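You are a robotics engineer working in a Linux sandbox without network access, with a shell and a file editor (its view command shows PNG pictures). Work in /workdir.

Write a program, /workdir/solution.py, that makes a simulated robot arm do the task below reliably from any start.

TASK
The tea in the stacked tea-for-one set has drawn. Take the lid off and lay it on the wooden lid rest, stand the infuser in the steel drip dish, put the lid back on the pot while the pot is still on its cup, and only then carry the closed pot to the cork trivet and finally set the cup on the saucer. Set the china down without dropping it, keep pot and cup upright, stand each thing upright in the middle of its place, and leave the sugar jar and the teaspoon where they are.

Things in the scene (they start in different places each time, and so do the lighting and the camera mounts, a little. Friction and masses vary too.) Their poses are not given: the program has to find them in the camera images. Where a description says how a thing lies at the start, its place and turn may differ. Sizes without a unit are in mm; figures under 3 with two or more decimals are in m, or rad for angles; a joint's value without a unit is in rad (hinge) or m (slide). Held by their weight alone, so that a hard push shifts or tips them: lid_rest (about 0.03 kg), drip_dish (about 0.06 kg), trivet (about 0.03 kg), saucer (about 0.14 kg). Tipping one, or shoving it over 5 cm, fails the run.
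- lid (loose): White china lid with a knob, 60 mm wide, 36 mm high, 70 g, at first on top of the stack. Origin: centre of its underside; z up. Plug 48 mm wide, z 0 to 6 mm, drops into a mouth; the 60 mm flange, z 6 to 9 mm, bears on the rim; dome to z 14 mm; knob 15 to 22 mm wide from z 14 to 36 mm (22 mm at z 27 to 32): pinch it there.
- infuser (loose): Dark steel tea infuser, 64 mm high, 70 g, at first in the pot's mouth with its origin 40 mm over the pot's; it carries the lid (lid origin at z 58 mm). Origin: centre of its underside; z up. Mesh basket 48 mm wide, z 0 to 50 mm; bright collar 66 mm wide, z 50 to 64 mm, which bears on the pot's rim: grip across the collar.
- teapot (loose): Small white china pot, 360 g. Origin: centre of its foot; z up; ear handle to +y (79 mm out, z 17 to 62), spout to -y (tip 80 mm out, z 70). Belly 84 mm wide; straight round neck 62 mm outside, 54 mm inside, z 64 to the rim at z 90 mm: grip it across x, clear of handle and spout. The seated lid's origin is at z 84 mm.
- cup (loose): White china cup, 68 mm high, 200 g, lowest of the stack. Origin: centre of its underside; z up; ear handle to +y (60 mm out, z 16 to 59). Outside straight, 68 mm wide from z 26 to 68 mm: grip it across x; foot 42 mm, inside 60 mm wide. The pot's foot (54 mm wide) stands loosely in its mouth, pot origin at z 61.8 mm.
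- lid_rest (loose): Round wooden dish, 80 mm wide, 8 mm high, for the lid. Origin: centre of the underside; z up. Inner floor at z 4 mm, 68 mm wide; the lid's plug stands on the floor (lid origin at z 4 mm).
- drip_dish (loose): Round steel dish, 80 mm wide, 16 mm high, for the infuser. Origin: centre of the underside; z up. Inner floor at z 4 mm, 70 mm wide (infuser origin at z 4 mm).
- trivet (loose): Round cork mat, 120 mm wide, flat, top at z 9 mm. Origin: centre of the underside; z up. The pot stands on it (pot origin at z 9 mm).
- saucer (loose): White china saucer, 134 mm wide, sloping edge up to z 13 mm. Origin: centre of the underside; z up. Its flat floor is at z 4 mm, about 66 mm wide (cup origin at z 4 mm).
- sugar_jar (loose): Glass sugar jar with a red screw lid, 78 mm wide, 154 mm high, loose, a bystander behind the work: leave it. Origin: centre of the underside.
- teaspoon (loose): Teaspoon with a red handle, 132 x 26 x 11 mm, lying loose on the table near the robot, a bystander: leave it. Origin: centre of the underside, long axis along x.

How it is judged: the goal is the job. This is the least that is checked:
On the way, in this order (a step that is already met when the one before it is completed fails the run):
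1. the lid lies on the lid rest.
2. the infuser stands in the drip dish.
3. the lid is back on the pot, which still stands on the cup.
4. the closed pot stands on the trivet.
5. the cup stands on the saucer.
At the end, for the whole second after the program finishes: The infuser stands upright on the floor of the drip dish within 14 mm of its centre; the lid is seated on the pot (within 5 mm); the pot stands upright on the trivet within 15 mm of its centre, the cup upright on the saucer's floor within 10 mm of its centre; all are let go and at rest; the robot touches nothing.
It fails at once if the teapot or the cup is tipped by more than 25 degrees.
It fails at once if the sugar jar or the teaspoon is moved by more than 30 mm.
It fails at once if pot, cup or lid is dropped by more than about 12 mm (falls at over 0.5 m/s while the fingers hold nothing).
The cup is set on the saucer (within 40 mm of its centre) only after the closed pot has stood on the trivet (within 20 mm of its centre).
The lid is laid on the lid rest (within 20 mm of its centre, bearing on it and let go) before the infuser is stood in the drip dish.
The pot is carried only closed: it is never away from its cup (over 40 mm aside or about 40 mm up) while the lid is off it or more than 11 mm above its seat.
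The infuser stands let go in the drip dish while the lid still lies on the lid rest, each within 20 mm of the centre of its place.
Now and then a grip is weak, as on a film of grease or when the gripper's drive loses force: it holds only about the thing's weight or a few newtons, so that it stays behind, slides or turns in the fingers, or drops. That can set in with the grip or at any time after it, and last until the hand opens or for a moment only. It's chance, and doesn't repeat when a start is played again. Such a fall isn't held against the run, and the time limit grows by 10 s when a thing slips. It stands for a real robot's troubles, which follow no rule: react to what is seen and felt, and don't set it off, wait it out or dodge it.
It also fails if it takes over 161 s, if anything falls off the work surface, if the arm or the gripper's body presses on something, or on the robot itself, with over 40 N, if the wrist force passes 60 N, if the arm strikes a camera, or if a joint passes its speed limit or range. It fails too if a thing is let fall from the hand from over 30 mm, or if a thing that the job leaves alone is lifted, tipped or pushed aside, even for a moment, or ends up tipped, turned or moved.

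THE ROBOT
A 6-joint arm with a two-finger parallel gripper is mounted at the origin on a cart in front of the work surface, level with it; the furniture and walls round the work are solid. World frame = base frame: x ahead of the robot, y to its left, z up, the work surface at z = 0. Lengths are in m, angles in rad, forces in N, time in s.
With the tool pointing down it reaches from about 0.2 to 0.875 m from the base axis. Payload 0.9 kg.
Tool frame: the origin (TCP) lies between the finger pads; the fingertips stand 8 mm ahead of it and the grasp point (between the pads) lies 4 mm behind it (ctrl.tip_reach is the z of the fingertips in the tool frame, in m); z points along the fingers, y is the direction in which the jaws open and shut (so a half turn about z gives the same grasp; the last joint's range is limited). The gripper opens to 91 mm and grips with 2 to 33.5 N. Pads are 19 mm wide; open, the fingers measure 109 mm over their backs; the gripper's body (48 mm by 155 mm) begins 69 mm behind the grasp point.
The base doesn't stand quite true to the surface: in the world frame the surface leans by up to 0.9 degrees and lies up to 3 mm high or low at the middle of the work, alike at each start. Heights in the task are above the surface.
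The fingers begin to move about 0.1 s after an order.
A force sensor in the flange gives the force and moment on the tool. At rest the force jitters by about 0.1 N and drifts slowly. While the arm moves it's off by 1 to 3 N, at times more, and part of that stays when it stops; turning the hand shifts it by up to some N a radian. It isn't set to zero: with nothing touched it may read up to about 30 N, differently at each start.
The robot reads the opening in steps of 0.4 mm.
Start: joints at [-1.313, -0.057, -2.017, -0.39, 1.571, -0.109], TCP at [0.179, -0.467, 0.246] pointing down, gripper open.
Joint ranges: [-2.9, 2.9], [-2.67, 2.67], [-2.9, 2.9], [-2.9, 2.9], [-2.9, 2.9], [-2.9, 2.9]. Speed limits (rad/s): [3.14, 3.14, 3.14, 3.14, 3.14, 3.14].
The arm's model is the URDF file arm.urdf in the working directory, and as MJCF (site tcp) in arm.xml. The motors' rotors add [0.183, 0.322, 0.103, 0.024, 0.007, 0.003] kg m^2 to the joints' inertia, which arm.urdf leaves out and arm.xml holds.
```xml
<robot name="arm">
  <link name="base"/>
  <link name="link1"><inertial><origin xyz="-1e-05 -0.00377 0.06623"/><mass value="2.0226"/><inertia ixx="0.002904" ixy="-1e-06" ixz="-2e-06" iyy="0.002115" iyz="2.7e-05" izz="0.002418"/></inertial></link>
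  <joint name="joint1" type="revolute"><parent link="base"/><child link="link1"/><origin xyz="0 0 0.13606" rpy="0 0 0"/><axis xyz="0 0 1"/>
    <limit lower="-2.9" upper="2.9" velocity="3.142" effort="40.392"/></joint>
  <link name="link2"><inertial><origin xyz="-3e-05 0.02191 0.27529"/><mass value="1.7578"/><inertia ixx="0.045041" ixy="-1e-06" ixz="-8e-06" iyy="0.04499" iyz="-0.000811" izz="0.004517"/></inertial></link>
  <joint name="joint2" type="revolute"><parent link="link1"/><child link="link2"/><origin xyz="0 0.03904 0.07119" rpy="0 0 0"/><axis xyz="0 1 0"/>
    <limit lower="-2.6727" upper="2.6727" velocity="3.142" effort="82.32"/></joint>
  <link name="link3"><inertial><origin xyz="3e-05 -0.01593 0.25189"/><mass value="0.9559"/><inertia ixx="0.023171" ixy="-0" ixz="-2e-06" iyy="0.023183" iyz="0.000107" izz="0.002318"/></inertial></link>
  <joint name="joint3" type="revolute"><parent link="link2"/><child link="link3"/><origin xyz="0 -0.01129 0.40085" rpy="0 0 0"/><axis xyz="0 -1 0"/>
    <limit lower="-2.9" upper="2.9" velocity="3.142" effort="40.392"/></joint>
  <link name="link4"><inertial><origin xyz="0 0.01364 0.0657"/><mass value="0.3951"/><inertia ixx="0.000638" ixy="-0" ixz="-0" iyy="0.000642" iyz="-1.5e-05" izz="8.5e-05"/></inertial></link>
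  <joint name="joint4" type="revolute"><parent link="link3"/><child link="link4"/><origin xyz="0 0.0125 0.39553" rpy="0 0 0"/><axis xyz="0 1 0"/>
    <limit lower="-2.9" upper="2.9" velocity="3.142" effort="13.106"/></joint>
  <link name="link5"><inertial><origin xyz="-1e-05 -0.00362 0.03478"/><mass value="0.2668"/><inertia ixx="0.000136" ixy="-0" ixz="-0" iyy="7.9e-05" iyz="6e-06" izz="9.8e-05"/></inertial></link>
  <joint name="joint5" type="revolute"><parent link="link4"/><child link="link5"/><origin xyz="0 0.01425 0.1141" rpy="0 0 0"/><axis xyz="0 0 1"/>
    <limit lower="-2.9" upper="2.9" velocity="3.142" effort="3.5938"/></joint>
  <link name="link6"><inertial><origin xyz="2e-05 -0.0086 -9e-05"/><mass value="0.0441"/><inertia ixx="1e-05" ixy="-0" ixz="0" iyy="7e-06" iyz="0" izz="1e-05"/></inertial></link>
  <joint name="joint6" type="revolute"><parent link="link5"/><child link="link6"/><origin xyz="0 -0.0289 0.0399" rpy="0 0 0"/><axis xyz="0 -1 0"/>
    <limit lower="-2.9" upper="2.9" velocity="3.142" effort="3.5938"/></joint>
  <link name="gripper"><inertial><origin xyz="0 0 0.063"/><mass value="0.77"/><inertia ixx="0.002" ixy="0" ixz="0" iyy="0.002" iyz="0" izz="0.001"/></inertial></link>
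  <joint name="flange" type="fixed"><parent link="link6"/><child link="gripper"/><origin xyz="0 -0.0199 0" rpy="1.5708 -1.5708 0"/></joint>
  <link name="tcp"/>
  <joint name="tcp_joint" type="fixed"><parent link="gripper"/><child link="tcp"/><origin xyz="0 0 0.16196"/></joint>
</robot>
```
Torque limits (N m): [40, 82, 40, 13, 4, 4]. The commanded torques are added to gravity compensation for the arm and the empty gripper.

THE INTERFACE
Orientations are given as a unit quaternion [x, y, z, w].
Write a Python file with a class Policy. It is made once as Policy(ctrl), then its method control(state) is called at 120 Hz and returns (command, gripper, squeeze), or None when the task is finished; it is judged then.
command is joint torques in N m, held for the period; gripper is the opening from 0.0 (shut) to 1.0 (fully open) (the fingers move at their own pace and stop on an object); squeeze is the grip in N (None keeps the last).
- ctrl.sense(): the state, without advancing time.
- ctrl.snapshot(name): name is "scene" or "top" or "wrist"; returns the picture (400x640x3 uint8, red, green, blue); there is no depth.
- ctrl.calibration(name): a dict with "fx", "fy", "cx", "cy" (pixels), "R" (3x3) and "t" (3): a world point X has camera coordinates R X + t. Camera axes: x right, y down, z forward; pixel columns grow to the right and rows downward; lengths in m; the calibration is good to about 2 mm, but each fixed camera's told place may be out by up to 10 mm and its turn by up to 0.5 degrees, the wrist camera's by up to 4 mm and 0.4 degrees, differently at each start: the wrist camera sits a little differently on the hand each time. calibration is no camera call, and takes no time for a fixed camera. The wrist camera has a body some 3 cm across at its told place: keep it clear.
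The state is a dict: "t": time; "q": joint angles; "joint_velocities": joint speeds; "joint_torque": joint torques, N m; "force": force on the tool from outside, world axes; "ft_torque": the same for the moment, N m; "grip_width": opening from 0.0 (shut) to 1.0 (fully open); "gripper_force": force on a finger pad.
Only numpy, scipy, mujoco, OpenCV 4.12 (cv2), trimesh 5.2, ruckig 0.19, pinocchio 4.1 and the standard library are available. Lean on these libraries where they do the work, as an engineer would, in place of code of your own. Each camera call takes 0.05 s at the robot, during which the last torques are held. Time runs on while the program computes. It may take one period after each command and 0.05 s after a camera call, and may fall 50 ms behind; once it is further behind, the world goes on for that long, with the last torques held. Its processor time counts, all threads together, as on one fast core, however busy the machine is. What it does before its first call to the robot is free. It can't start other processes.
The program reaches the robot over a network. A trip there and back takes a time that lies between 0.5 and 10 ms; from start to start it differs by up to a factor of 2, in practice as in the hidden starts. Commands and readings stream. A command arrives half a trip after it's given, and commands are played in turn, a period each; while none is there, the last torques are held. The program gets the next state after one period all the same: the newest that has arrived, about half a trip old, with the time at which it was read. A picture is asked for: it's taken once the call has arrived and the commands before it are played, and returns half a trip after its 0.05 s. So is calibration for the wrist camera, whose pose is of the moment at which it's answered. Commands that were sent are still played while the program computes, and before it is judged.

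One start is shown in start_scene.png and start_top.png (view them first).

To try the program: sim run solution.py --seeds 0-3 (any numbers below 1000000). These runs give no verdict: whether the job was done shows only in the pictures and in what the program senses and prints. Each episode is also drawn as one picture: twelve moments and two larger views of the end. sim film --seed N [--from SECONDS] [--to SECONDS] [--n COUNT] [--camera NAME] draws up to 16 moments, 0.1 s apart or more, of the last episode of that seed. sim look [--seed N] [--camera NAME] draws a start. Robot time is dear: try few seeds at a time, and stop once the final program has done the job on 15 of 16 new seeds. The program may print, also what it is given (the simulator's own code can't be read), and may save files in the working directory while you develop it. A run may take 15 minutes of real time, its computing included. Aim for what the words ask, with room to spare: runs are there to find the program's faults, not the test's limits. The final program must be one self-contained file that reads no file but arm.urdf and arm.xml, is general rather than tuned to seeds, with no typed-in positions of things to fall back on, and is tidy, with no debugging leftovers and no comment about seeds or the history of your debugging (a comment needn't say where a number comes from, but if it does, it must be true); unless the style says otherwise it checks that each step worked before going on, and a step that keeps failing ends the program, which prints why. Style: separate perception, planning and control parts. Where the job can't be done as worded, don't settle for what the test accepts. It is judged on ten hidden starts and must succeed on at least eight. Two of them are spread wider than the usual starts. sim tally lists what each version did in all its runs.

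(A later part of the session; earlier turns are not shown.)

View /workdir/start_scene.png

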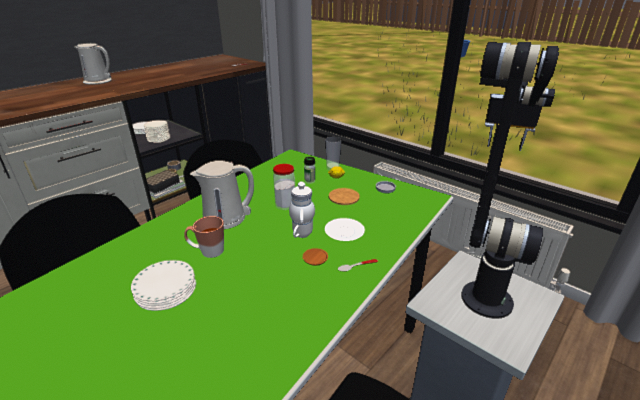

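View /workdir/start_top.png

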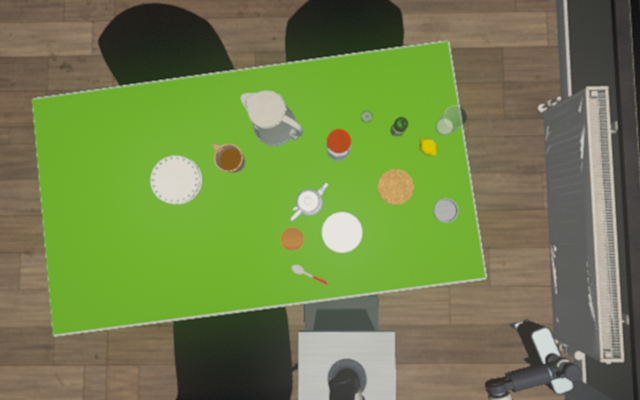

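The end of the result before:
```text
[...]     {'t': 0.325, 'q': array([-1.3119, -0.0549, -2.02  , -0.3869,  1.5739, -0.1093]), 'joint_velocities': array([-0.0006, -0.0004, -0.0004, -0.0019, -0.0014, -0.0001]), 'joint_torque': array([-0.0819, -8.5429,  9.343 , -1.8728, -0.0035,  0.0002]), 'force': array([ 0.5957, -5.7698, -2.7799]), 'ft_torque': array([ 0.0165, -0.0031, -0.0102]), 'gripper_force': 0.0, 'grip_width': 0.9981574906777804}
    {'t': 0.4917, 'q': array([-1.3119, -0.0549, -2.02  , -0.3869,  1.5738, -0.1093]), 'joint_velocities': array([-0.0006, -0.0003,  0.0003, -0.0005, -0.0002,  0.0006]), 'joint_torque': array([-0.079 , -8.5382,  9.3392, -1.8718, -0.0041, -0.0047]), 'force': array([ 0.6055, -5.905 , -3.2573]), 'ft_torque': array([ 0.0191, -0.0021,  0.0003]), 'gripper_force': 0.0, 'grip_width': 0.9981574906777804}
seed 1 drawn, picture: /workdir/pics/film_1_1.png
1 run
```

```bash
cd /workdir; cat > dev/probe1.py <<'E'
import numpy as np, mujoco, pickle, time, os, cv2
from scipy.spatial.transform import Rotation as Rot
np.set_printoptions(precision=4,suppress=True)
DT=1/120
def down(y): return np.array([[np.cos(y),np.sin(y),0],[np.sin(y),-np.cos(y),0],[0,0,-1.]])
class Policy:
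    def __init__(s,ctrl):
        s.c=ctrl
        s.m=mujoco.MjModel.from_xml_path('arm.xml'); s.d=mujoco.MjData(s.m); s.m.opt.gravity[:]=0
        s.st=ctrl.sense(); s.qd=s.st['q'].copy(); s.v=np.zeros(6); s.a=np.zeros(6); s.I=np.zeros(6); s.g=s.run(); s.log=[]; s.pics=[]; s.grip=1.
    def fk(s,q):
        s.d.qpos[:]=q; mujoco.mj_kinematics(s.m,s.d); mujoco.mj_comPos(s.m,s.d); J=np.zeros((6,6)); mujoco.mj_jacSite(s.m,s.d,J[:3],J[3:],0)
        return s.d.site_xpos[0].copy(), s.d.site_xmat[0].reshape(3,3).copy(),J
    def ik(s,p,q6):
        q=s.qd.copy(); q[0]=np.arctan2(p[1],p[0]); q[5]=0
        R=down(q[0])
        for i in range(50):
            a,B,J=s.fk(q); e=np.r_[p-a,Rot.from_matrix(R@B.T).as_rotvec()]; q+=np.clip(np.linalg.solve(J,e),-.3,.3)
        q[5]=q6
        return q
    def move(s,q,T):
        q0=s.qd.copy(); n=int(T/DT)
        for i in range(1,n+1):
            u=i/n; s.qd=q0+(q-q0)*(10*u**3-15*u**4+6*u**5); s.v=(q-q0)*(30*u**2-60*u**3+30*u**4)/T; s.a=(q-q0)*(60*u-180*u**2+120*u**3)/T**2
            yield
        for i in range(70): yield
    def snap(s,n):
        im=s.c.snapshot(n); c=s.c.calibration(n); s.pics.append((n,im,c,s.c.sense()))
        return c
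    def run(s):
        c=s.snap('top'); s.snap('scene')
        def bp(u,v,z):
            R=np.array(c['R']); C=-R.T@c['t']; r=R.T@np.array([(u-c['cx'])/c['fx'],(v-c['cy'])/c['fy'],1]); return C+r*(z-C[2])/r[2]
        P=bp(357,213,.17); print(P)
        yield from s.move(s.ik(np.array([.18,-.465,.33]),0),1.)
        for z,q6,T in [(.33,0,2),(.24,0,1.),(.24,1.57,1.6),(.24,-1.57,2.5),(.3,0,1.6)]:
            yield from s.move(s.ik(np.r_[P[:2],z],q6),T); s.snap('wrist')
        for u,v in [(420,201),(352,168),(284,202),(277,249)]:
            p=bp(u,v,.01); print(p)
            yield from s.move(s.ik(np.r_[p[:2],.26],0),1.5); s.snap('wrist')
            yield from s.move(s.ik(np.r_[p[:2],.16],0),1.0); s.snap('wrist')
            if u!=277: yield from s.move(s.ik(np.r_[p[:2],.26],0),.8)
        yield from s.move(s.ik(np.r_[p[:2],.13],0),3.0)
        s.grip=0.
        for i in range(160): yield
        s.snap('wrist')
        pickle.dump((s.log,s.pics),open('data/p1.pkl','wb'))
    def control(s,st):
        s.st=st
        try: next(s.g)
        except StopIteration: return None
        d=s.d; d.qpos[:]=st['q']; d.qvel[:]=s.v; 
        e=s.qd-s.v*0.012-st['q']; ev=s.v-s.a*.012-st['joint_velocities']
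        w=np.array([18,18,18,22,22,28.])
        s.I+=e*DT*4
        mujoco.mj_forward(s.m,d); M=np.zeros((6,6)); 
        for k in range(6): mujoco.mj_mulM(s.m,d,M[k],np.eye(6)[k])
        tau=M@(s.a+w*w*(e+s.I)+1.6*w*ev)+d.qfrc_bias
        s.log.append(dict(st,qd=s.qd.copy(),v=s.v.copy(),a=s.a.copy(),tau=tau,ff=M@s.a+d.qfrc_bias,M=np.diag(M).copy()))
        return tau,s.grip,10
E
sim run dev/probe1.py --seeds 1; python -c "import matplotlib; print(matplotlib.__version__)"; python -c "import mujoco,scipy;print(mujoco.__version__,scipy.__version__)"
```

```text
seed 1: ran (39.26 s, 0.16 s of it while the program computed)
  peaks (forces smoothed over 0.04 s; joint_speed as a share of its limit): {'wrist_N': 1.18, 'joint_speed': 0.78}
  printed:
    [ 0.5026 -0.0385  0.17  ]
    [ 0.5398 -0.2646  0.01  ]
    [ 0.6552 -0.039   0.01  ]
    [0.5452 0.1914 0.01  ]
    [0.3886 0.2174 0.01  ]
seed 1 drawn, picture: /workdir/pics/film_2_1.png
1 run
3.10.0 1.16.1
Traceback (most recent call last):
  File "<string>", line 1, in <module>
    import matplotlib; print(matplotlib.__version__)
    ^^^^^^^^^^^^^^^^^
ModuleNotFoundError: No module named 'matplotlib'
```

```bash
cd /workdir; cat > dev/plot.py <<'E'
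import numpy as np, cv2
COL=[(200,0,0),(0,150,0),(0,0,220),(150,150,0),(150,0,150),(0,150,200)]
def plot(t,rows,fn,W=1500,H=170):
    out=[]
    for name,y in rows:
        y=np.asarray(y,float).reshape(len(t),-1); im=np.full((H,W,3),255,np.uint8); lo,hi=np.nanmin(y),np.nanmax(y); hi+=1e-9
        X=(t-t[0])/(t[-1]-t[0])*(W-1)
        step=1 if t[-1]-t[0]<50 else 5
        for s in range(int(t[0])+1,int(t[-1])+1):
            if s%step: continue
            x=int((s-t[0])/(t[-1]-t[0])*(W-1)); cv2.line(im,(x,0),(x,H),(225,225,225)); cv2.putText(im,str(s),(x,H-3),0,.35,(90,90,90))
        if lo<0<hi: z=int((hi)/(hi-lo)*(H-10)+5); cv2.line(im,(0,z),(W,z),(170,170,170))
        for k in range(y.shape[1]): cv2.polylines(im,[np.c_[X,(hi-y[:,k])/(hi-lo)*(H-10)+5].astype(np.int32)],False,COL[k%6])
        cv2.putText(im,f'{name} [{lo:.4g},{hi:.4g}]',(5,14),0,.5,(0,0,0)); cv2.line(im,(0,H-1),(W,H-1),(0,0,0)); out.append(im)
    cv2.imwrite(fn,np.vstack(out))
def montage(ims,fn,n=3):
    ims=list(ims)
    while len(ims)%n: ims.append(np.zeros_like(ims[0]))
    cv2.imwrite(fn,np.vstack([np.hstack(ims[i:i+n]) for i in range(0,len(ims),n)])[...,::-1])
E
cat > dev/a1.py <<'E'
import pickle,numpy as np
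from plot import *
log,pics=pickle.load(open('data/p1.pkl','rb'))
L={k:np.array([l[k] for l in log]) for k in log[0]}
t=L['t']; e=L['qd']-L['v']*.012-L['q']
print(L['M'].mean(0))
plot(t,[('e%d'%k,e[:,k]) for k in range(6)]+[('force',L['force']-L['force'][0]),('gw',L['grip_width']),('gf',L['gripper_force'])],'m.png')
plot(t,[('tau-ff, v %d'%k,np.c_[(L['tau']-L['ff'])[:,k],L['v'][:,k]*.2]) for k in range(6)],'m2.png')
montage([p[1] for p in pics[2:]],'m3.png')
for k in range(6):
    v=L['joint_velocities'][:,k]; m=abs(v)>.03
    if m.sum()>10: print(k,np.linalg.lstsq(np.c_[np.sign(v),v,np.ones_like(v),L['ff'][:,k]][m],(L['tau']-L['ff'])[m,k],rcond=None)[0])
print(np.unique(np.round(np.diff(t),3),return_counts=True))
E
python dev/a1.py
```

View /workdir/m.png

View /workdir/m2.png

View /workdir/m3.png

```text
[0.68161965 1.12164164 0.62147129 0.0637031  0.01884793 0.004287  ]
0 [6.24682403e-01 1.01005565e+00 1.23219937e-04 1.50368471e-01]
1 [ 1.85324692  1.58056298 -0.02667662  0.25816633]
2 [1.05211208 1.11398114 0.00856075 0.25381606]
3 [ 0.3199334   0.74858856  0.00183248 -0.45377119]
4 [-0.0909501   0.65638206  0.01176585  2.291502  ]
5 [5.51732719e-02 3.16655900e-01 1.96794812e-04 5.56800760e-01]
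(array([0.008, 0.058, 0.067, 0.117]), array([4417,    7,    6,    1]))
```

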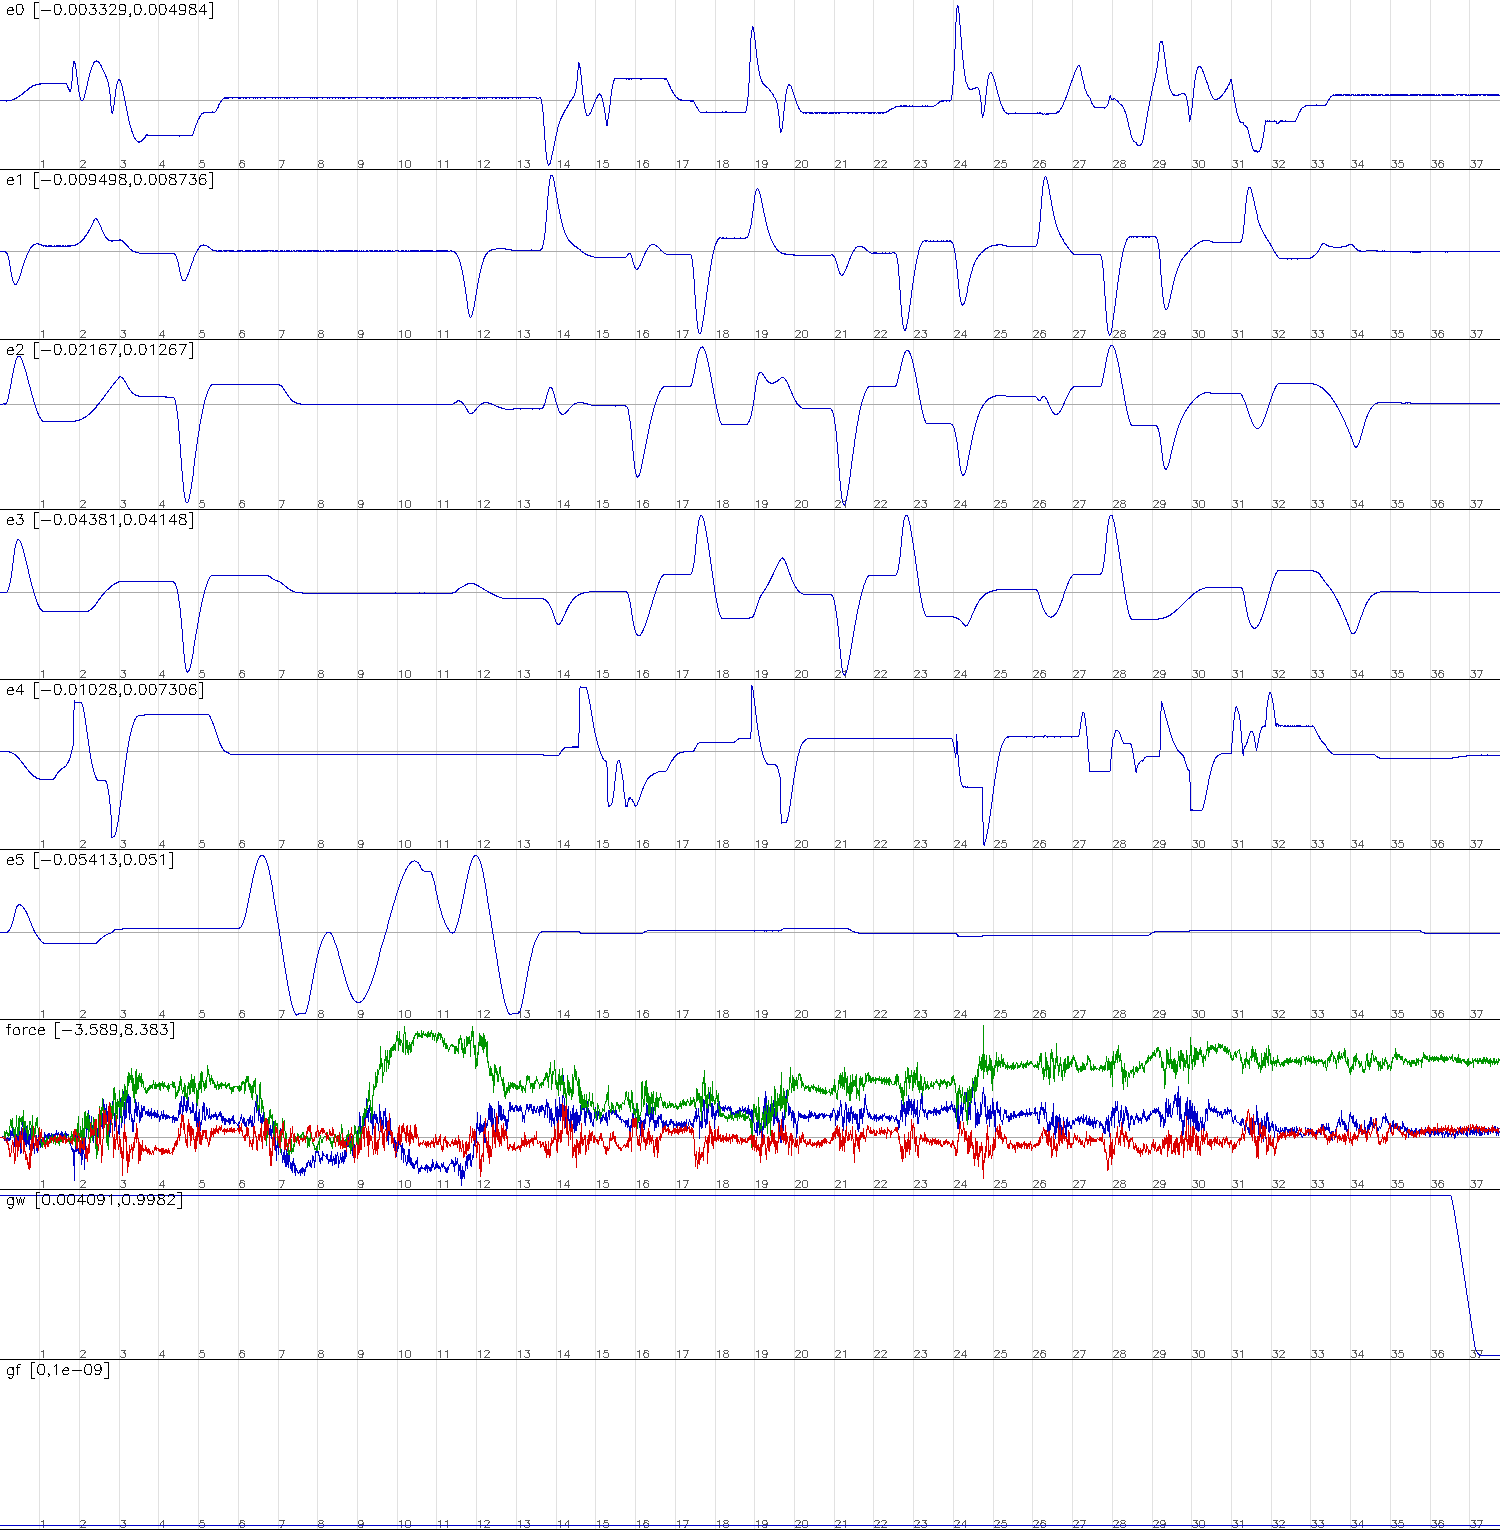

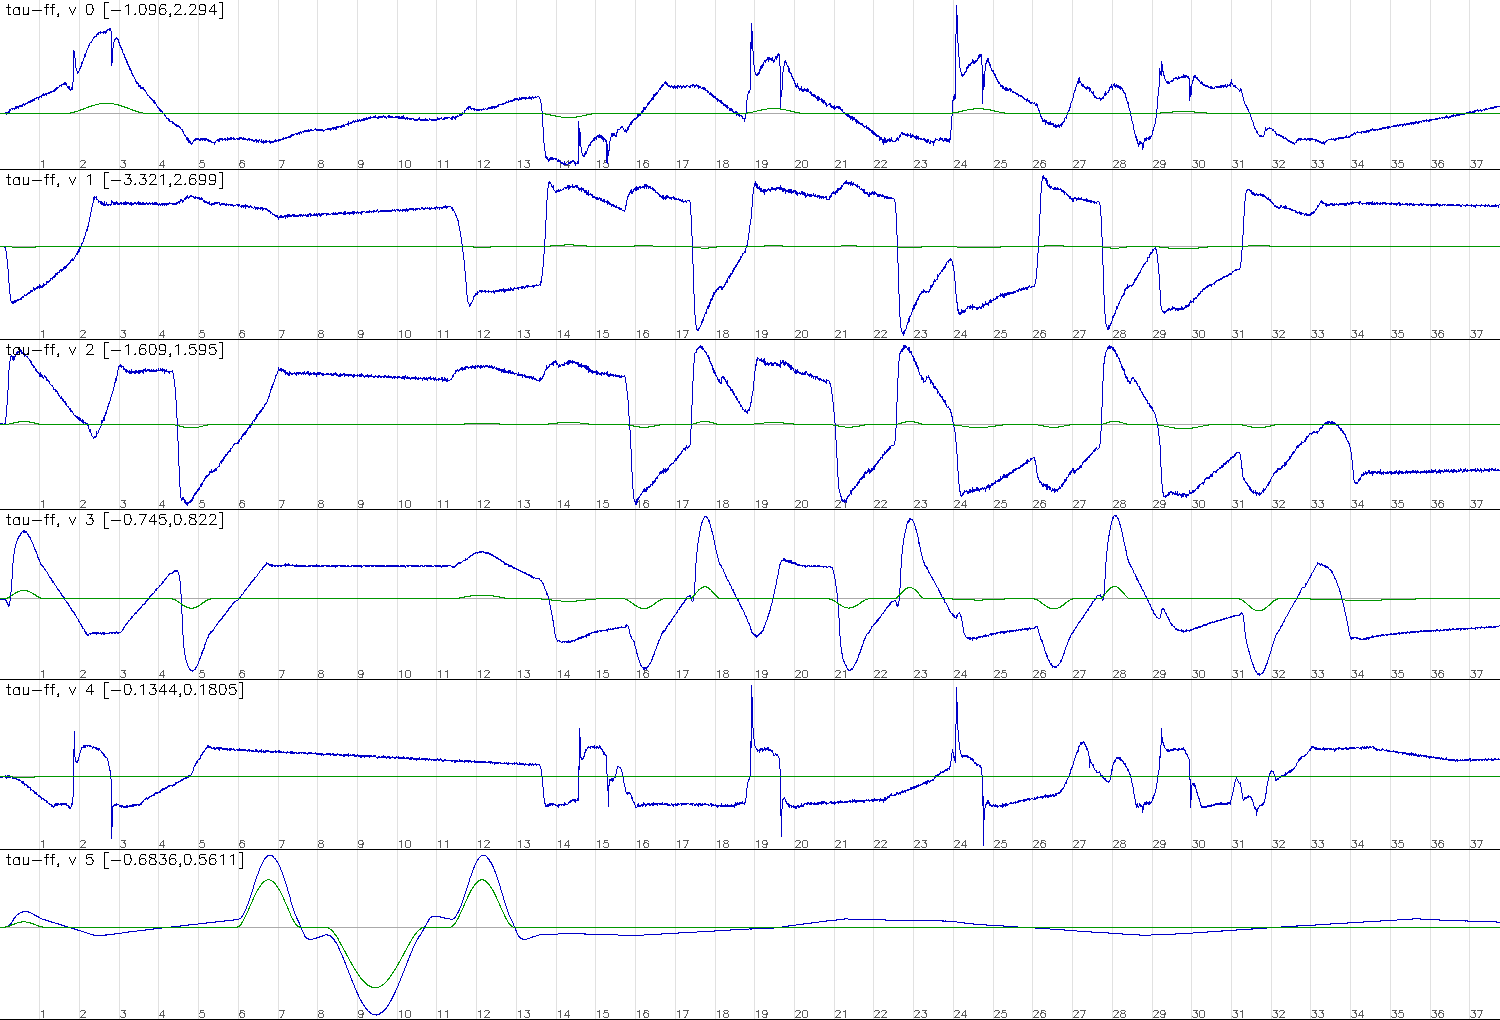

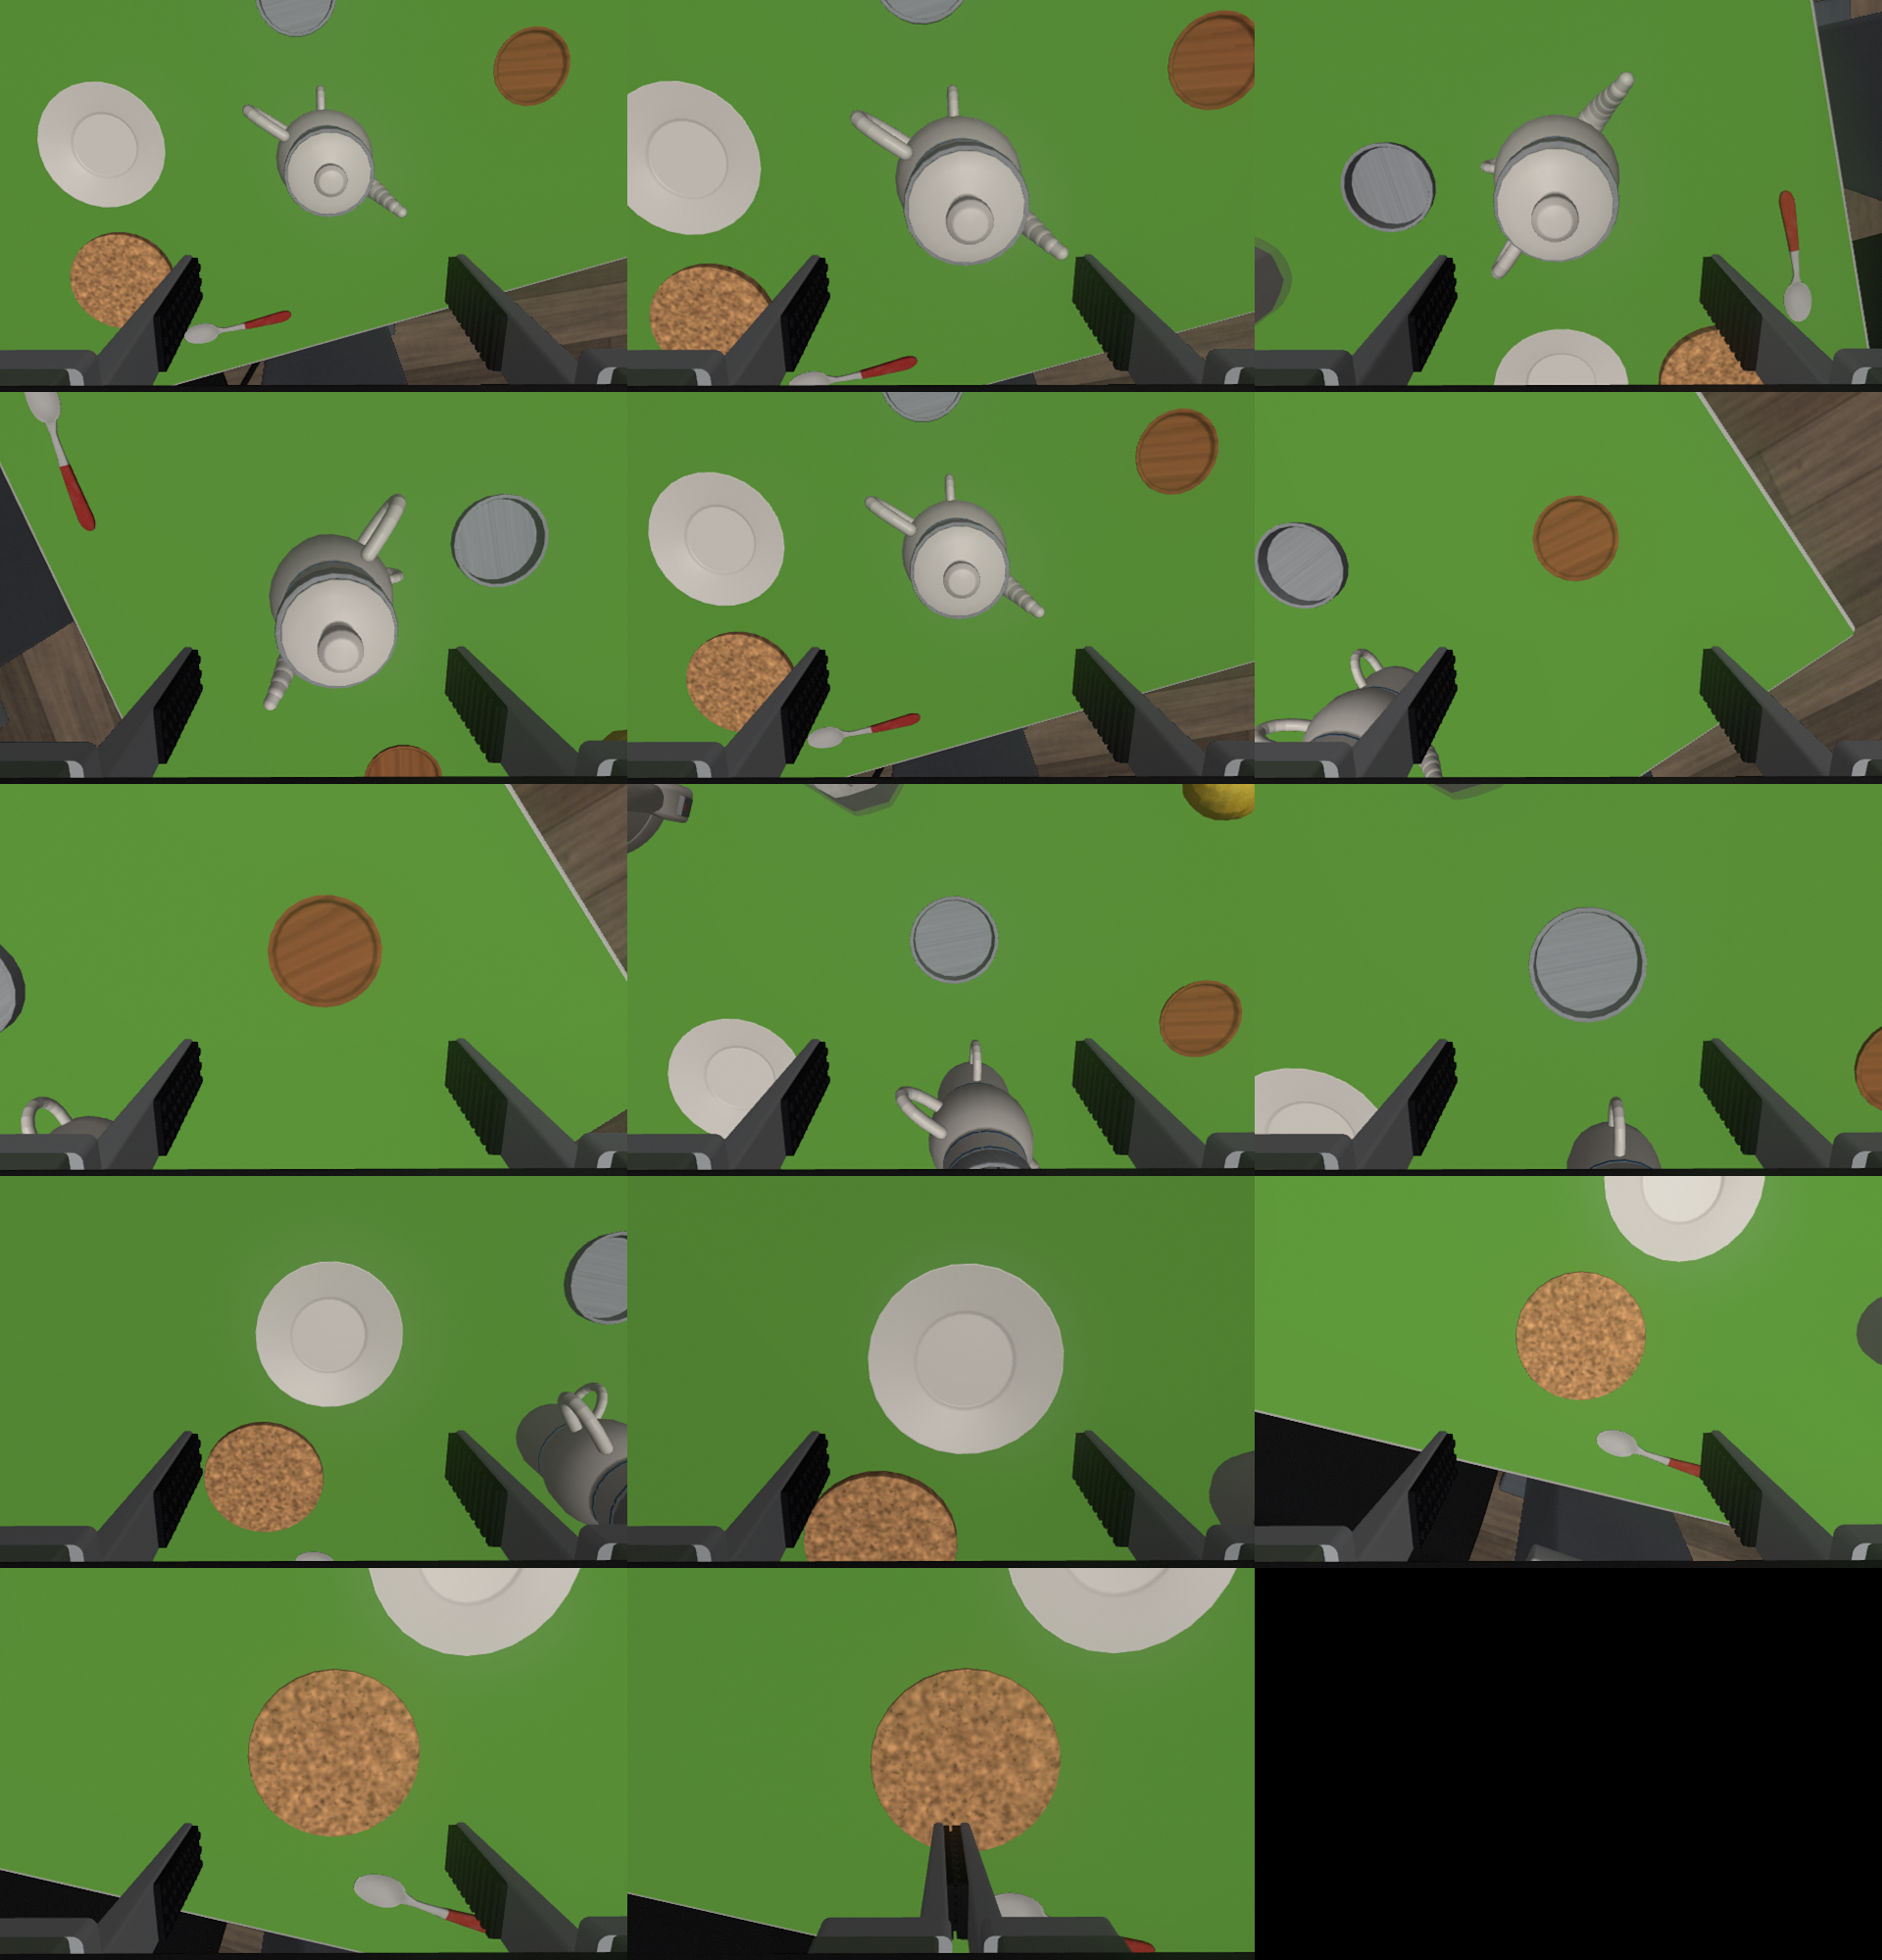

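```bash
cd /workdir; cat > dev/a2.py <<'E'
import pickle,numpy as np,mujoco,cv2
from plot import *
from scipy.spatial.transform import Rotation as Rot
np.set_printoptions(precision=3,suppress=True,linewidth=200)
log,pics=pickle.load(open('data/p1.pkl','rb'))
m=mujoco.MjModel.from_xml_path('arm.xml'); d=mujoco.MjData(m)
for n,im,c,st in pics[2:]:
    d.qpos[:]=st['q']; mujoco.mj_forward(m,d); p=d.site_xpos[0]; R=d.site_xmat[0].reshape(3,3); Rc=c['R']; C=-Rc.T@c['t']
    print(1000*R.T@(C-p), np.degrees(Rot.from_matrix(R.T@Rc.T).as_rotvec()), st['joint_torque']-d.qfrc_bias)
L={k:np.array([l[k] for l in log]) for k in log[0]}
t=L['t']; s=(t>23.7)&(t<25.5)
plot(t[s],[('v%d'%k,np.c_[L['joint_velocities'][s,k],L['v'][s,k],np.gradient(L['q'][s,k])*120]) for k in (0,1,3,4)]+[('tau',np.c_[L['tau'][s,k],L['joint_torque'][s,k]]) for k in (0,4)]+[('q4',L['q'][s,4])],'m.png')
cv2.imwrite('m2.png',cv2.resize(pics[3][1][60:300,200:480,::-1],None,fx=4,fy=4,interpolation=cv2.INTER_CUBIC))
s=(t>35.6)&(t<36.3); print(L['q'][s].std(0)*1e3,L['joint_velocities'][s].std(0)*1e3,L['force'][s].std(0),L['ft_torque'][s].std(0))
# friction ident using measured motion
from scipy.signal import savgol_filter
v=savgol_filter(L['joint_velocities'],15,3,axis=0); a=savgol_filter(L['joint_velocities'],15,3,deriv=1,delta=1/120,axis=0)
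inv=[];G=[]
for i in range(len(t)):
    d.qpos[:]=L['q'][i]; d.qvel[:]=0; d.qacc[:]=0; mujoco.mj_inverse(m,d); g=d.qfrc_inverse.copy(); G.append(g)
    d.qvel[:]=v[i]; d.qacc[:]=a[i]; mujoco.mj_inverse(m,d); inv.append(d.qfrc_inverse-g)
inv=np.array(inv);G=np.array(G)
for k in (0,1,2,3,5):
  for lag in (0,1,2,3,4):
    r=np.roll(L['tau'][:,k],lag)-inv[:,k]; s=abs(v[:,k])>.015; sg=np.sign(v[:,k])
    A=np.c_[sg,v[:,k],np.ones(len(t)),sg*abs(G[:,k])*(k in(1,2))][s]; x=np.linalg.lstsq(A,r[s],rcond=None)[0]; print(k,lag,x,(A@x-r[s]).std().round(4), abs(G[:,k]).mean().round(1))
E
python dev/a2.py
```

View /workdir/m.png

View /workdir/m2.png

```text
[  69.208   -8.167 -142.547] [-11.679 -11.777  89.479] [-0.206  1.55   1.052  0.24  -0.02  -0.004]
[  69.208   -8.174 -142.54 ] [-11.68  -11.777  89.48 ] [-0.572  1.466 -0.417 -0.025  0.048  0.056]
[  69.197   -8.17  -142.538] [-11.68  -11.778  89.478] [-0.39   1.161  0.954  0.341  0.038 -0.062]
[  69.207   -8.172 -142.53 ] [-11.68  -11.778  89.479] [-0.122  1.383  0.89   0.316  0.032  0.06 ]
[  69.208   -8.172 -142.541] [-11.68  -11.777  89.479] [ 0.315 -1.535  0.879  0.202  0.021 -0.056]
[  69.211   -8.166 -142.539] [-11.68  -11.777  89.48 ] [-0.355  1.343  0.944 -0.275  0.004 -0.067]
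[  69.207   -8.175 -142.548] [-11.679 -11.778  89.479] [ 0.514  1.614 -0.451  0.015 -0.055 -0.043]
[  69.205   -8.17  -142.54 ] [-11.68  -11.777  89.479] [ 0.111  1.759  0.837  0.319 -0.06   0.052]
[  69.207   -8.179 -142.537] [-11.68  -11.777  89.479] [-0.588  1.777 -0.463 -0.011 -0.042  0.058]
[  69.206   -8.17  -142.538] [-11.68  -11.777  89.479] [ 0.214 -1.618 -0.712 -0.277 -0.04  -0.006]
[  69.211   -8.158 -142.543] [-11.681 -11.776  89.481] [ 0.347  1.553 -0.499  0.024  0.003 -0.03 ]
[  69.21    -8.171 -142.54 ] [-11.679 -11.777  89.479] [ 0.583 -0.965 -0.599 -0.16   0.003 -0.023]
[  69.206   -8.17  -142.538] [-11.68  -11.777  89.479] [-0.532  1.147 -0.393  0.106  0.035  0.012]
[  69.204   -8.173 -142.529] [-11.681 -11.779  89.479] [ 0.164  1.495 -0.978 -0.26   0.029  0.042]
[0.008 0.044 0.017 0.045 0.009 0.926] [0.702 1.005 0.901 1.215 0.728 4.927] [0.14  0.195 0.204] [0.005 0.006 0.005]
0 0 [0.597 1.018 0.007 0.   ] 0.2169 0.0
0 1 [0.589 1.064 0.003 0.   ] 0.1891 0.0
0 2 [ 0.58   1.113 -0.001  0.   ] 0.165 0.0
0 3 [ 0.57   1.161 -0.005  0.   ] 0.151 0.0
0 4 [ 0.559  1.211 -0.008  0.   ] 0.1527 0.0
1 0 [1.045 1.372 0.    0.071] 0.0881 9.9
1 1 [ 1.027  1.573 -0.001  0.071] 0.0814 9.9
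1 2 [ 1.009  1.783 -0.002  0.071] 0.0844 9.9
1 3 [ 0.99   2.001 -0.002  0.071] 0.0997 9.9
1 4 [ 0.972  2.235 -0.001  0.071] 0.1278 9.9
2 0 [ 0.62   0.806 -0.001  0.047] 0.0515 9.2
2 1 [0.703 0.976 0.002 0.035] 0.0451 9.2
2 2 [0.781 1.154 0.006 0.024] 0.0458 9.2
2 3 [0.859 1.341 0.01  0.013] 0.0559 9.2
2 4 [0.928 1.532 0.014 0.002] 0.0738 9.2
3 0 [0.321 0.724 0.001 0.   ] 0.0232 1.9
3 1 [0.321 0.72  0.    0.   ] 0.0143 1.9
3 2 [0.321 0.716 0.    0.   ] 0.009 1.9
3 3 [ 0.321  0.711 -0.     0.   ] 0.0145 1.9
3 4 [ 0.32   0.705 -0.001  0.   ] 0.0248 1.9
5 0 [ 0.057  0.314 -0.     0.   ] 0.0061 0.0
5 1 [ 0.057  0.314 -0.     0.   ] 0.0019 0.0
5 2 [ 0.057  0.315 -0.     0.   ] 0.0035 0.0
5 3 [ 0.057  0.315 -0.     0.   ] 0.008 0.0
5 4 [ 0.057  0.315 -0.     0.   ] 0.0126 0.0
```

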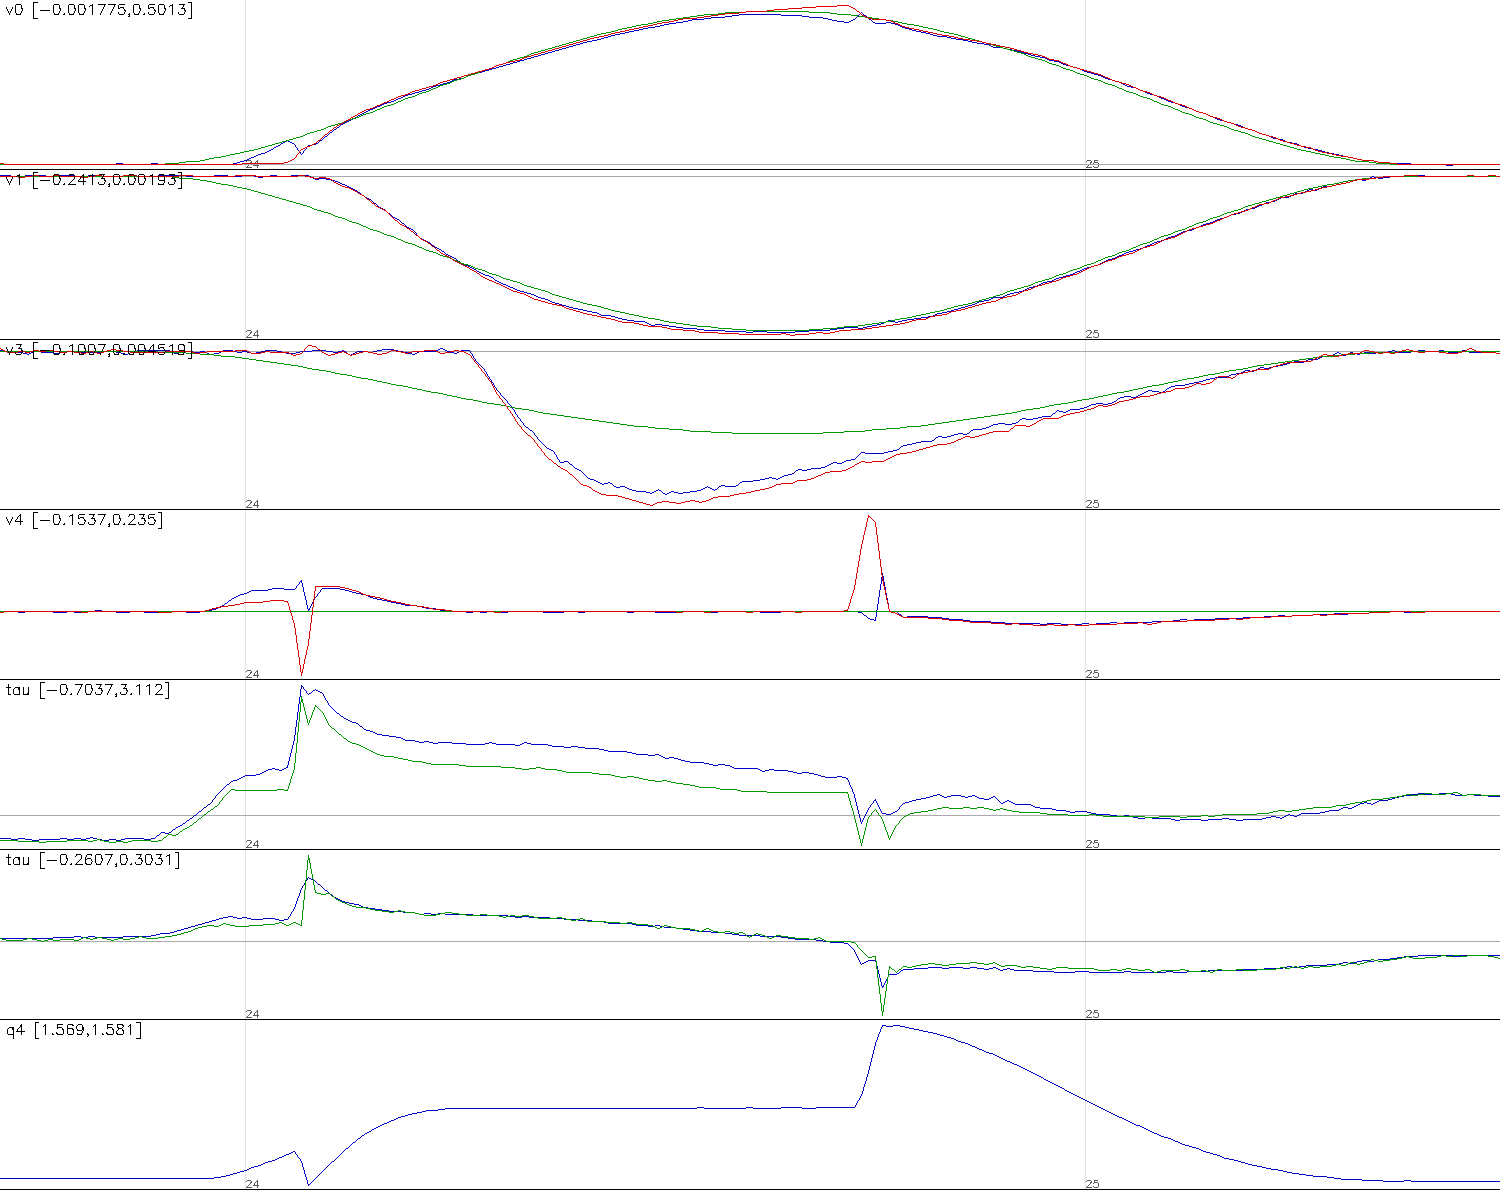

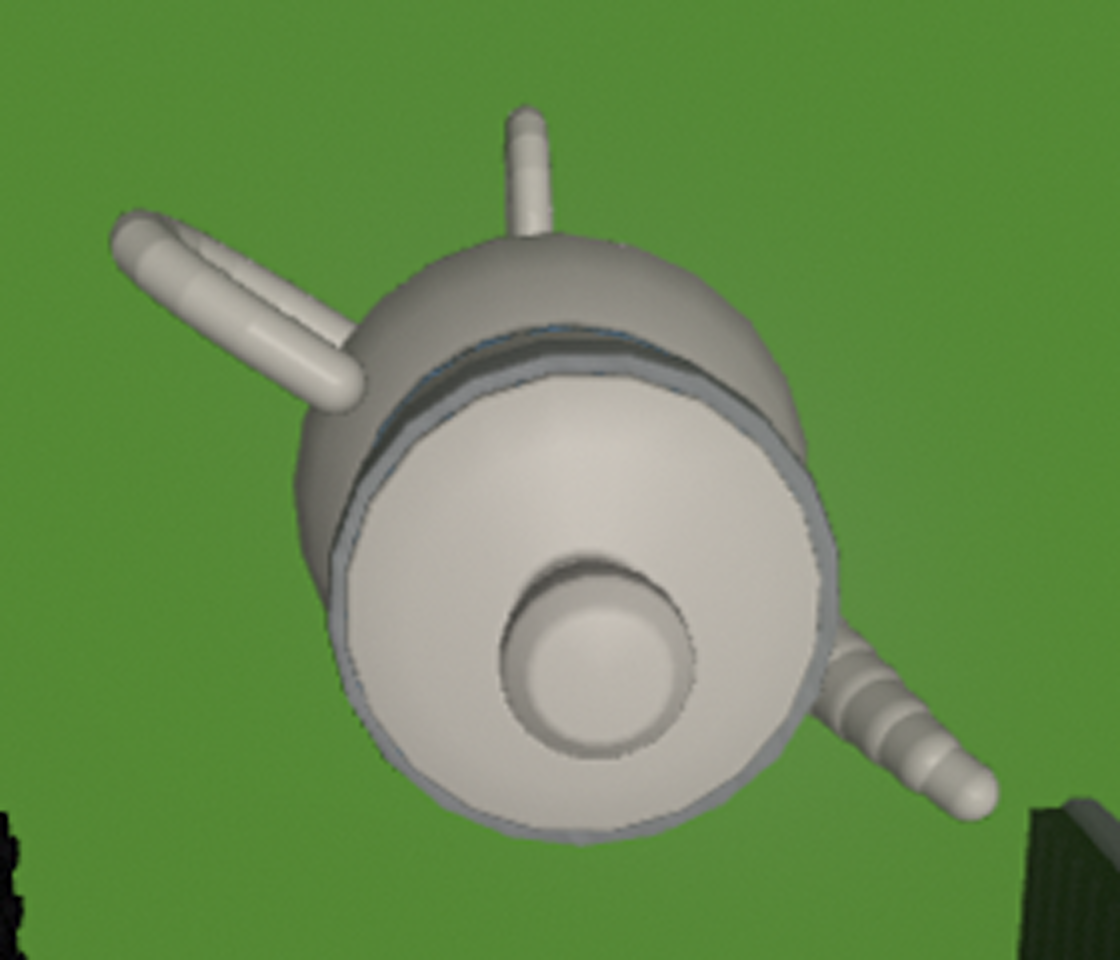

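```bash
cd /workdir; cat > dev/a3.py <<'E'
import pickle,numpy as np,mujoco,cv2
from plot import *
from scipy.spatial.transform import Rotation as Rot
from scipy.optimize import least_squares
np.set_printoptions(precision=3,suppress=True,linewidth=200)
log,pics=pickle.load(open('data/p1.pkl','rb'))
V=[]
for n,im,c,st in pics[2:]:
    f=im.astype(np.float32); g=f[...,1]-.5*(f[...,0]+f[...,2])
    V.append(dict(c,g=g,b=f[...,2].copy(),mx=f.max(2),C=-c['R'].T@c['t']))
def proj(v,X): 
    x=X@v['R'].T+v['t']; return np.stack([x[...,0]/x[...,2]*v['fx']+v['cx'],x[...,1]/x[...,2]*v['fy']+v['cy']],-1)
def rays(v,uv,x):
    a=np.c_[(uv[:,0]-v['cx']-x[8])/v['fx'],(uv[:,1]-v['cy']-x[9])/v['fy']]; a=a*(1+x[6]+x[7]*(a**2).sum(1))[:,None]
    return v['C']+v['R'].T@x[:3], np.c_[a,np.ones(len(a))]@Rot.from_rotvec(x[3:6]).as_matrix().T@v['R']
O=[([.5398,-.2646,0],.04,0,.008),([.6552,-.039,0],.04,0,.016),([.5452,.1914,0],.067,.011,.013),([.3886,.2174,0],.06,0,.009),([.5026,-.0385,.1598],.03,.007,.009)]
def res(v,uv,o,P,x):
    C,d=rays(v,uv,x); r=[]
    for z in o[2:]:
        s=(P[2]+z-C[2])/d[:,2]; r.append((np.linalg.norm(C[:2]+d[:,:2]*s[:,None]-P[:2],axis=1)-o[1]-P[3])/s*440)
    return np.min(r,0)
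th=np.arange(72)*np.pi/36; N=np.c_[np.cos(th),np.sin(th),0*th]
obs=[]
for k,o in enumerate(O[:4]):
  for i,v in enumerate(V):
    P=np.r_[o[0],0.]
    ok=True
    for w in (.02,.004):
        s=np.linspace(-w,w,81); uv=proj(v,P[:3]+[0,0,o[3]]+N[:,None]*(o[1]+s)[None,:,None]).astype(np.float32)
        g=cv2.remap(v['g'],uv[...,0],uv[...,1],cv2.INTER_LINEAR,borderValue=np.nan); mx=cv2.remap(v['mx'],uv[...,0],uv[...,1],cv2.INTER_LINEAR)
        good=(g[:,-1]>45)&(g[:,0]<20)&np.isfinite(g).all(1)&(mx[:,0]>85)&((uv[:,40,1]<250)|(abs(uv[:,40,0]-330)<110))
        if good.sum()<25: ok=False;break
        fr=np.clip((g[:,-1:]-g)/(g[:,-1:]-g[:,:1]),0,1)[good]; j=(fr>.5).sum(1)
        pts=(uv[good][np.arange(len(j)),j]+uv[good][np.arange(len(j)),j-1]).astype(float)/2
        r=least_squares(lambda p:res(v,pts,o,np.r_[p,0,0],np.zeros(10)),P[:2],loss='soft_l1'); P[:2]=r.x
    if ok: obs.append((k,i,pts)); print(k,i,len(pts),P[:2]*1000,r.fun.mean().round(2),r.fun.std().round(2))
for name,sig in [('mount',[.003]*3+[.005]*3+[1e-6]*4),('all',[.003]*3+[.005]*3+[.01,.05,3,3])]:
    def F(x):
        P=x[10:].reshape(-1,4); return np.concatenate([res(V[i],p,O[k],P[k],x) for k,i,p in obs]+[x[:10]/sig*.5,P[:,3]/.0005])
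    r=least_squares(F,np.r_[np.zeros(10),np.concatenate([o[0]+[0] for o in O[:4]])],loss='soft_l1',x_scale='jac')
    print(name,r.x[:3]*1000,np.degrees(r.x[3:6]),r.x[6:10],'\n',r.x[10:].reshape(-1,4)*1000,r.fun.std(),np.median(abs(r.fun)))
    P=r.x[10:].reshape(-1,4)
    for k,i,p in obs:
        q=least_squares(lambda d:res(V[i],p,O[k],P[k]+np.r_[d,0,0],r.x),[0,0],loss='soft_l1'); print((k,i),(q.x*1000).round(1),end='; ')
    print()
E
python dev/a3.py
```

```text
0 0 65 [ 548.012 -276.062] -1.59 0.77
0 1 41 [ 548.002 -278.521] -1.1 1.31
0 4 65 [ 548.614 -276.21 ] -1.76 0.9
0 5 72 [ 549.794 -272.842] -0.82 0.2
0 6 72 [ 549.334 -274.065] -1.09 0.26
1 0 28 [660.743 -47.669] 0.06 0.28
1 2 45 [665.565 -48.714] -0.71 0.69
1 3 53 [658.368 -53.209] -0.85 0.84
1 4 25 [660.992 -47.241] 0.05 0.28
1 5 33 [661.323 -44.211] -0.41 0.59
1 7 45 [658.349 -48.313] -0.47 0.36
1 8 29 [658.139 -48.879] -0.5 0.64
2 0 72 [549.178 183.986] -0.12 0.18
2 1 52 [549.425 184.147] -0.09 0.24
2 2 34 [554.262 183.383] 0.04 0.21
2 4 72 [548.819 184.11 ] -0.13 0.19
2 9 72 [548.306 180.86 ] -0.17 0.15
2 10 72 [548.591 180.582] -0.06 0.21
2 11 36 [549.003 181.14 ] -0.11 0.28
2 12 30 [549.756 180.183] -0.09 0.37
2 13 28 [549.908 180.215] -0.06 0.36
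3 9 57 [391.033 207.976] -0.49 0.3
3 11 72 [391.274 208.107] -0.46 0.15
3 12 72 [391.92  207.492] -0.66 0.18
3 13 65 [391.874 207.432] -0.71 0.28
mount [ 0.619  0.828 -4.383] [0.283 0.299 0.08 ] [0. 0. 0. 0.] 
 [[ 550.615 -277.07     9.356   -1.591]
 [ 660.883  -50.923    8.33    -1.178]
 [ 551.276  179.033    6.257   -0.641]
 [ 394.391  206.09     3.819   -0.412]] 0.4906501749562219 0.2837793868544677
(0, 0) [-0.3 -0. ]; (0, 1) [-0.6 -0.5]; (0, 4) [0.2 0.2]; (0, 5) [0.4 0.4]; (0, 6) [ 0.  -0.2]; (1, 0) [ 0.2 -0.1]; (1, 2) [-0.2 -0. ]; (1, 3) [-0.2 -0.3]; (1, 4) [0.3 0.5]; (1, 5) [0.2 0.2]; (1, 7) [0.  0.3]; (1, 8) [-0.   0.2]; (2, 0) [ 0.1 -0.2]; (2, 1) [0.  0.2]; (2, 2) [-0.4  0.2]; (2, 4) [-0.4 -0.1]; (2, 9) [ 0.3 -0.1]; (2, 10) [0. 0.]; (2, 11) [-0.   0.4]; (2, 12) [ 0.  -0.2]; (2, 13) [ 0. -0.]; (3, 9) [-0.  -0.5]; (3, 11) [0.1 0.3]; (3, 12) [ 0. -0.]; (3, 13) [-0.  0.]; 
all [ 0.267  0.652 -3.363] [-0.222  0.533  0.076] [0.001 0.014 1.612 3.856] 
 [[ 551.126 -276.978   10.837   -1.707]
 [ 660.976  -50.821    8.472   -1.128]
 [ 551.286  179.242    6.128   -0.604]
 [ 394.368  206.294    3.985   -0.507]] 0.4370676842842027 0.2508990993967495
(0, 0) [-0.2 -0. ]; (0, 1) [-0.4 -0.3]; (0, 4) [0.3 0.1]; (0, 5) [0.2 0.4]; (0, 6) [-0.  -0.2]; (1, 0) [-0.1  0. ]; (1, 2) [-0.3 -0.3]; (1, 3) [ 0.1 -0.3]; (1, 4) [0.  0.6]; (1, 5) [0.5 0.5]; (1, 7) [0.  0.2]; (1, 8) [-0.   0.2]; (2, 0) [ 0.2 -0.2]; (2, 1) [0.1 0.1]; (2, 2) [-0.2  0.3]; (2, 4) [-0.3 -0. ]; (2, 9) [ 0.2 -0.2]; (2, 10) [-0. -0.]; (2, 11) [-0.1  0.4]; (2, 12) [-0.  -0.1]; (2, 13) [-0.  0.]; (3, 9) [-0.1 -0.6]; (3, 11) [0.1 0.3]; (3, 12) [ 0.1 -0. ]; (3, 13) [-0.  0.];
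```

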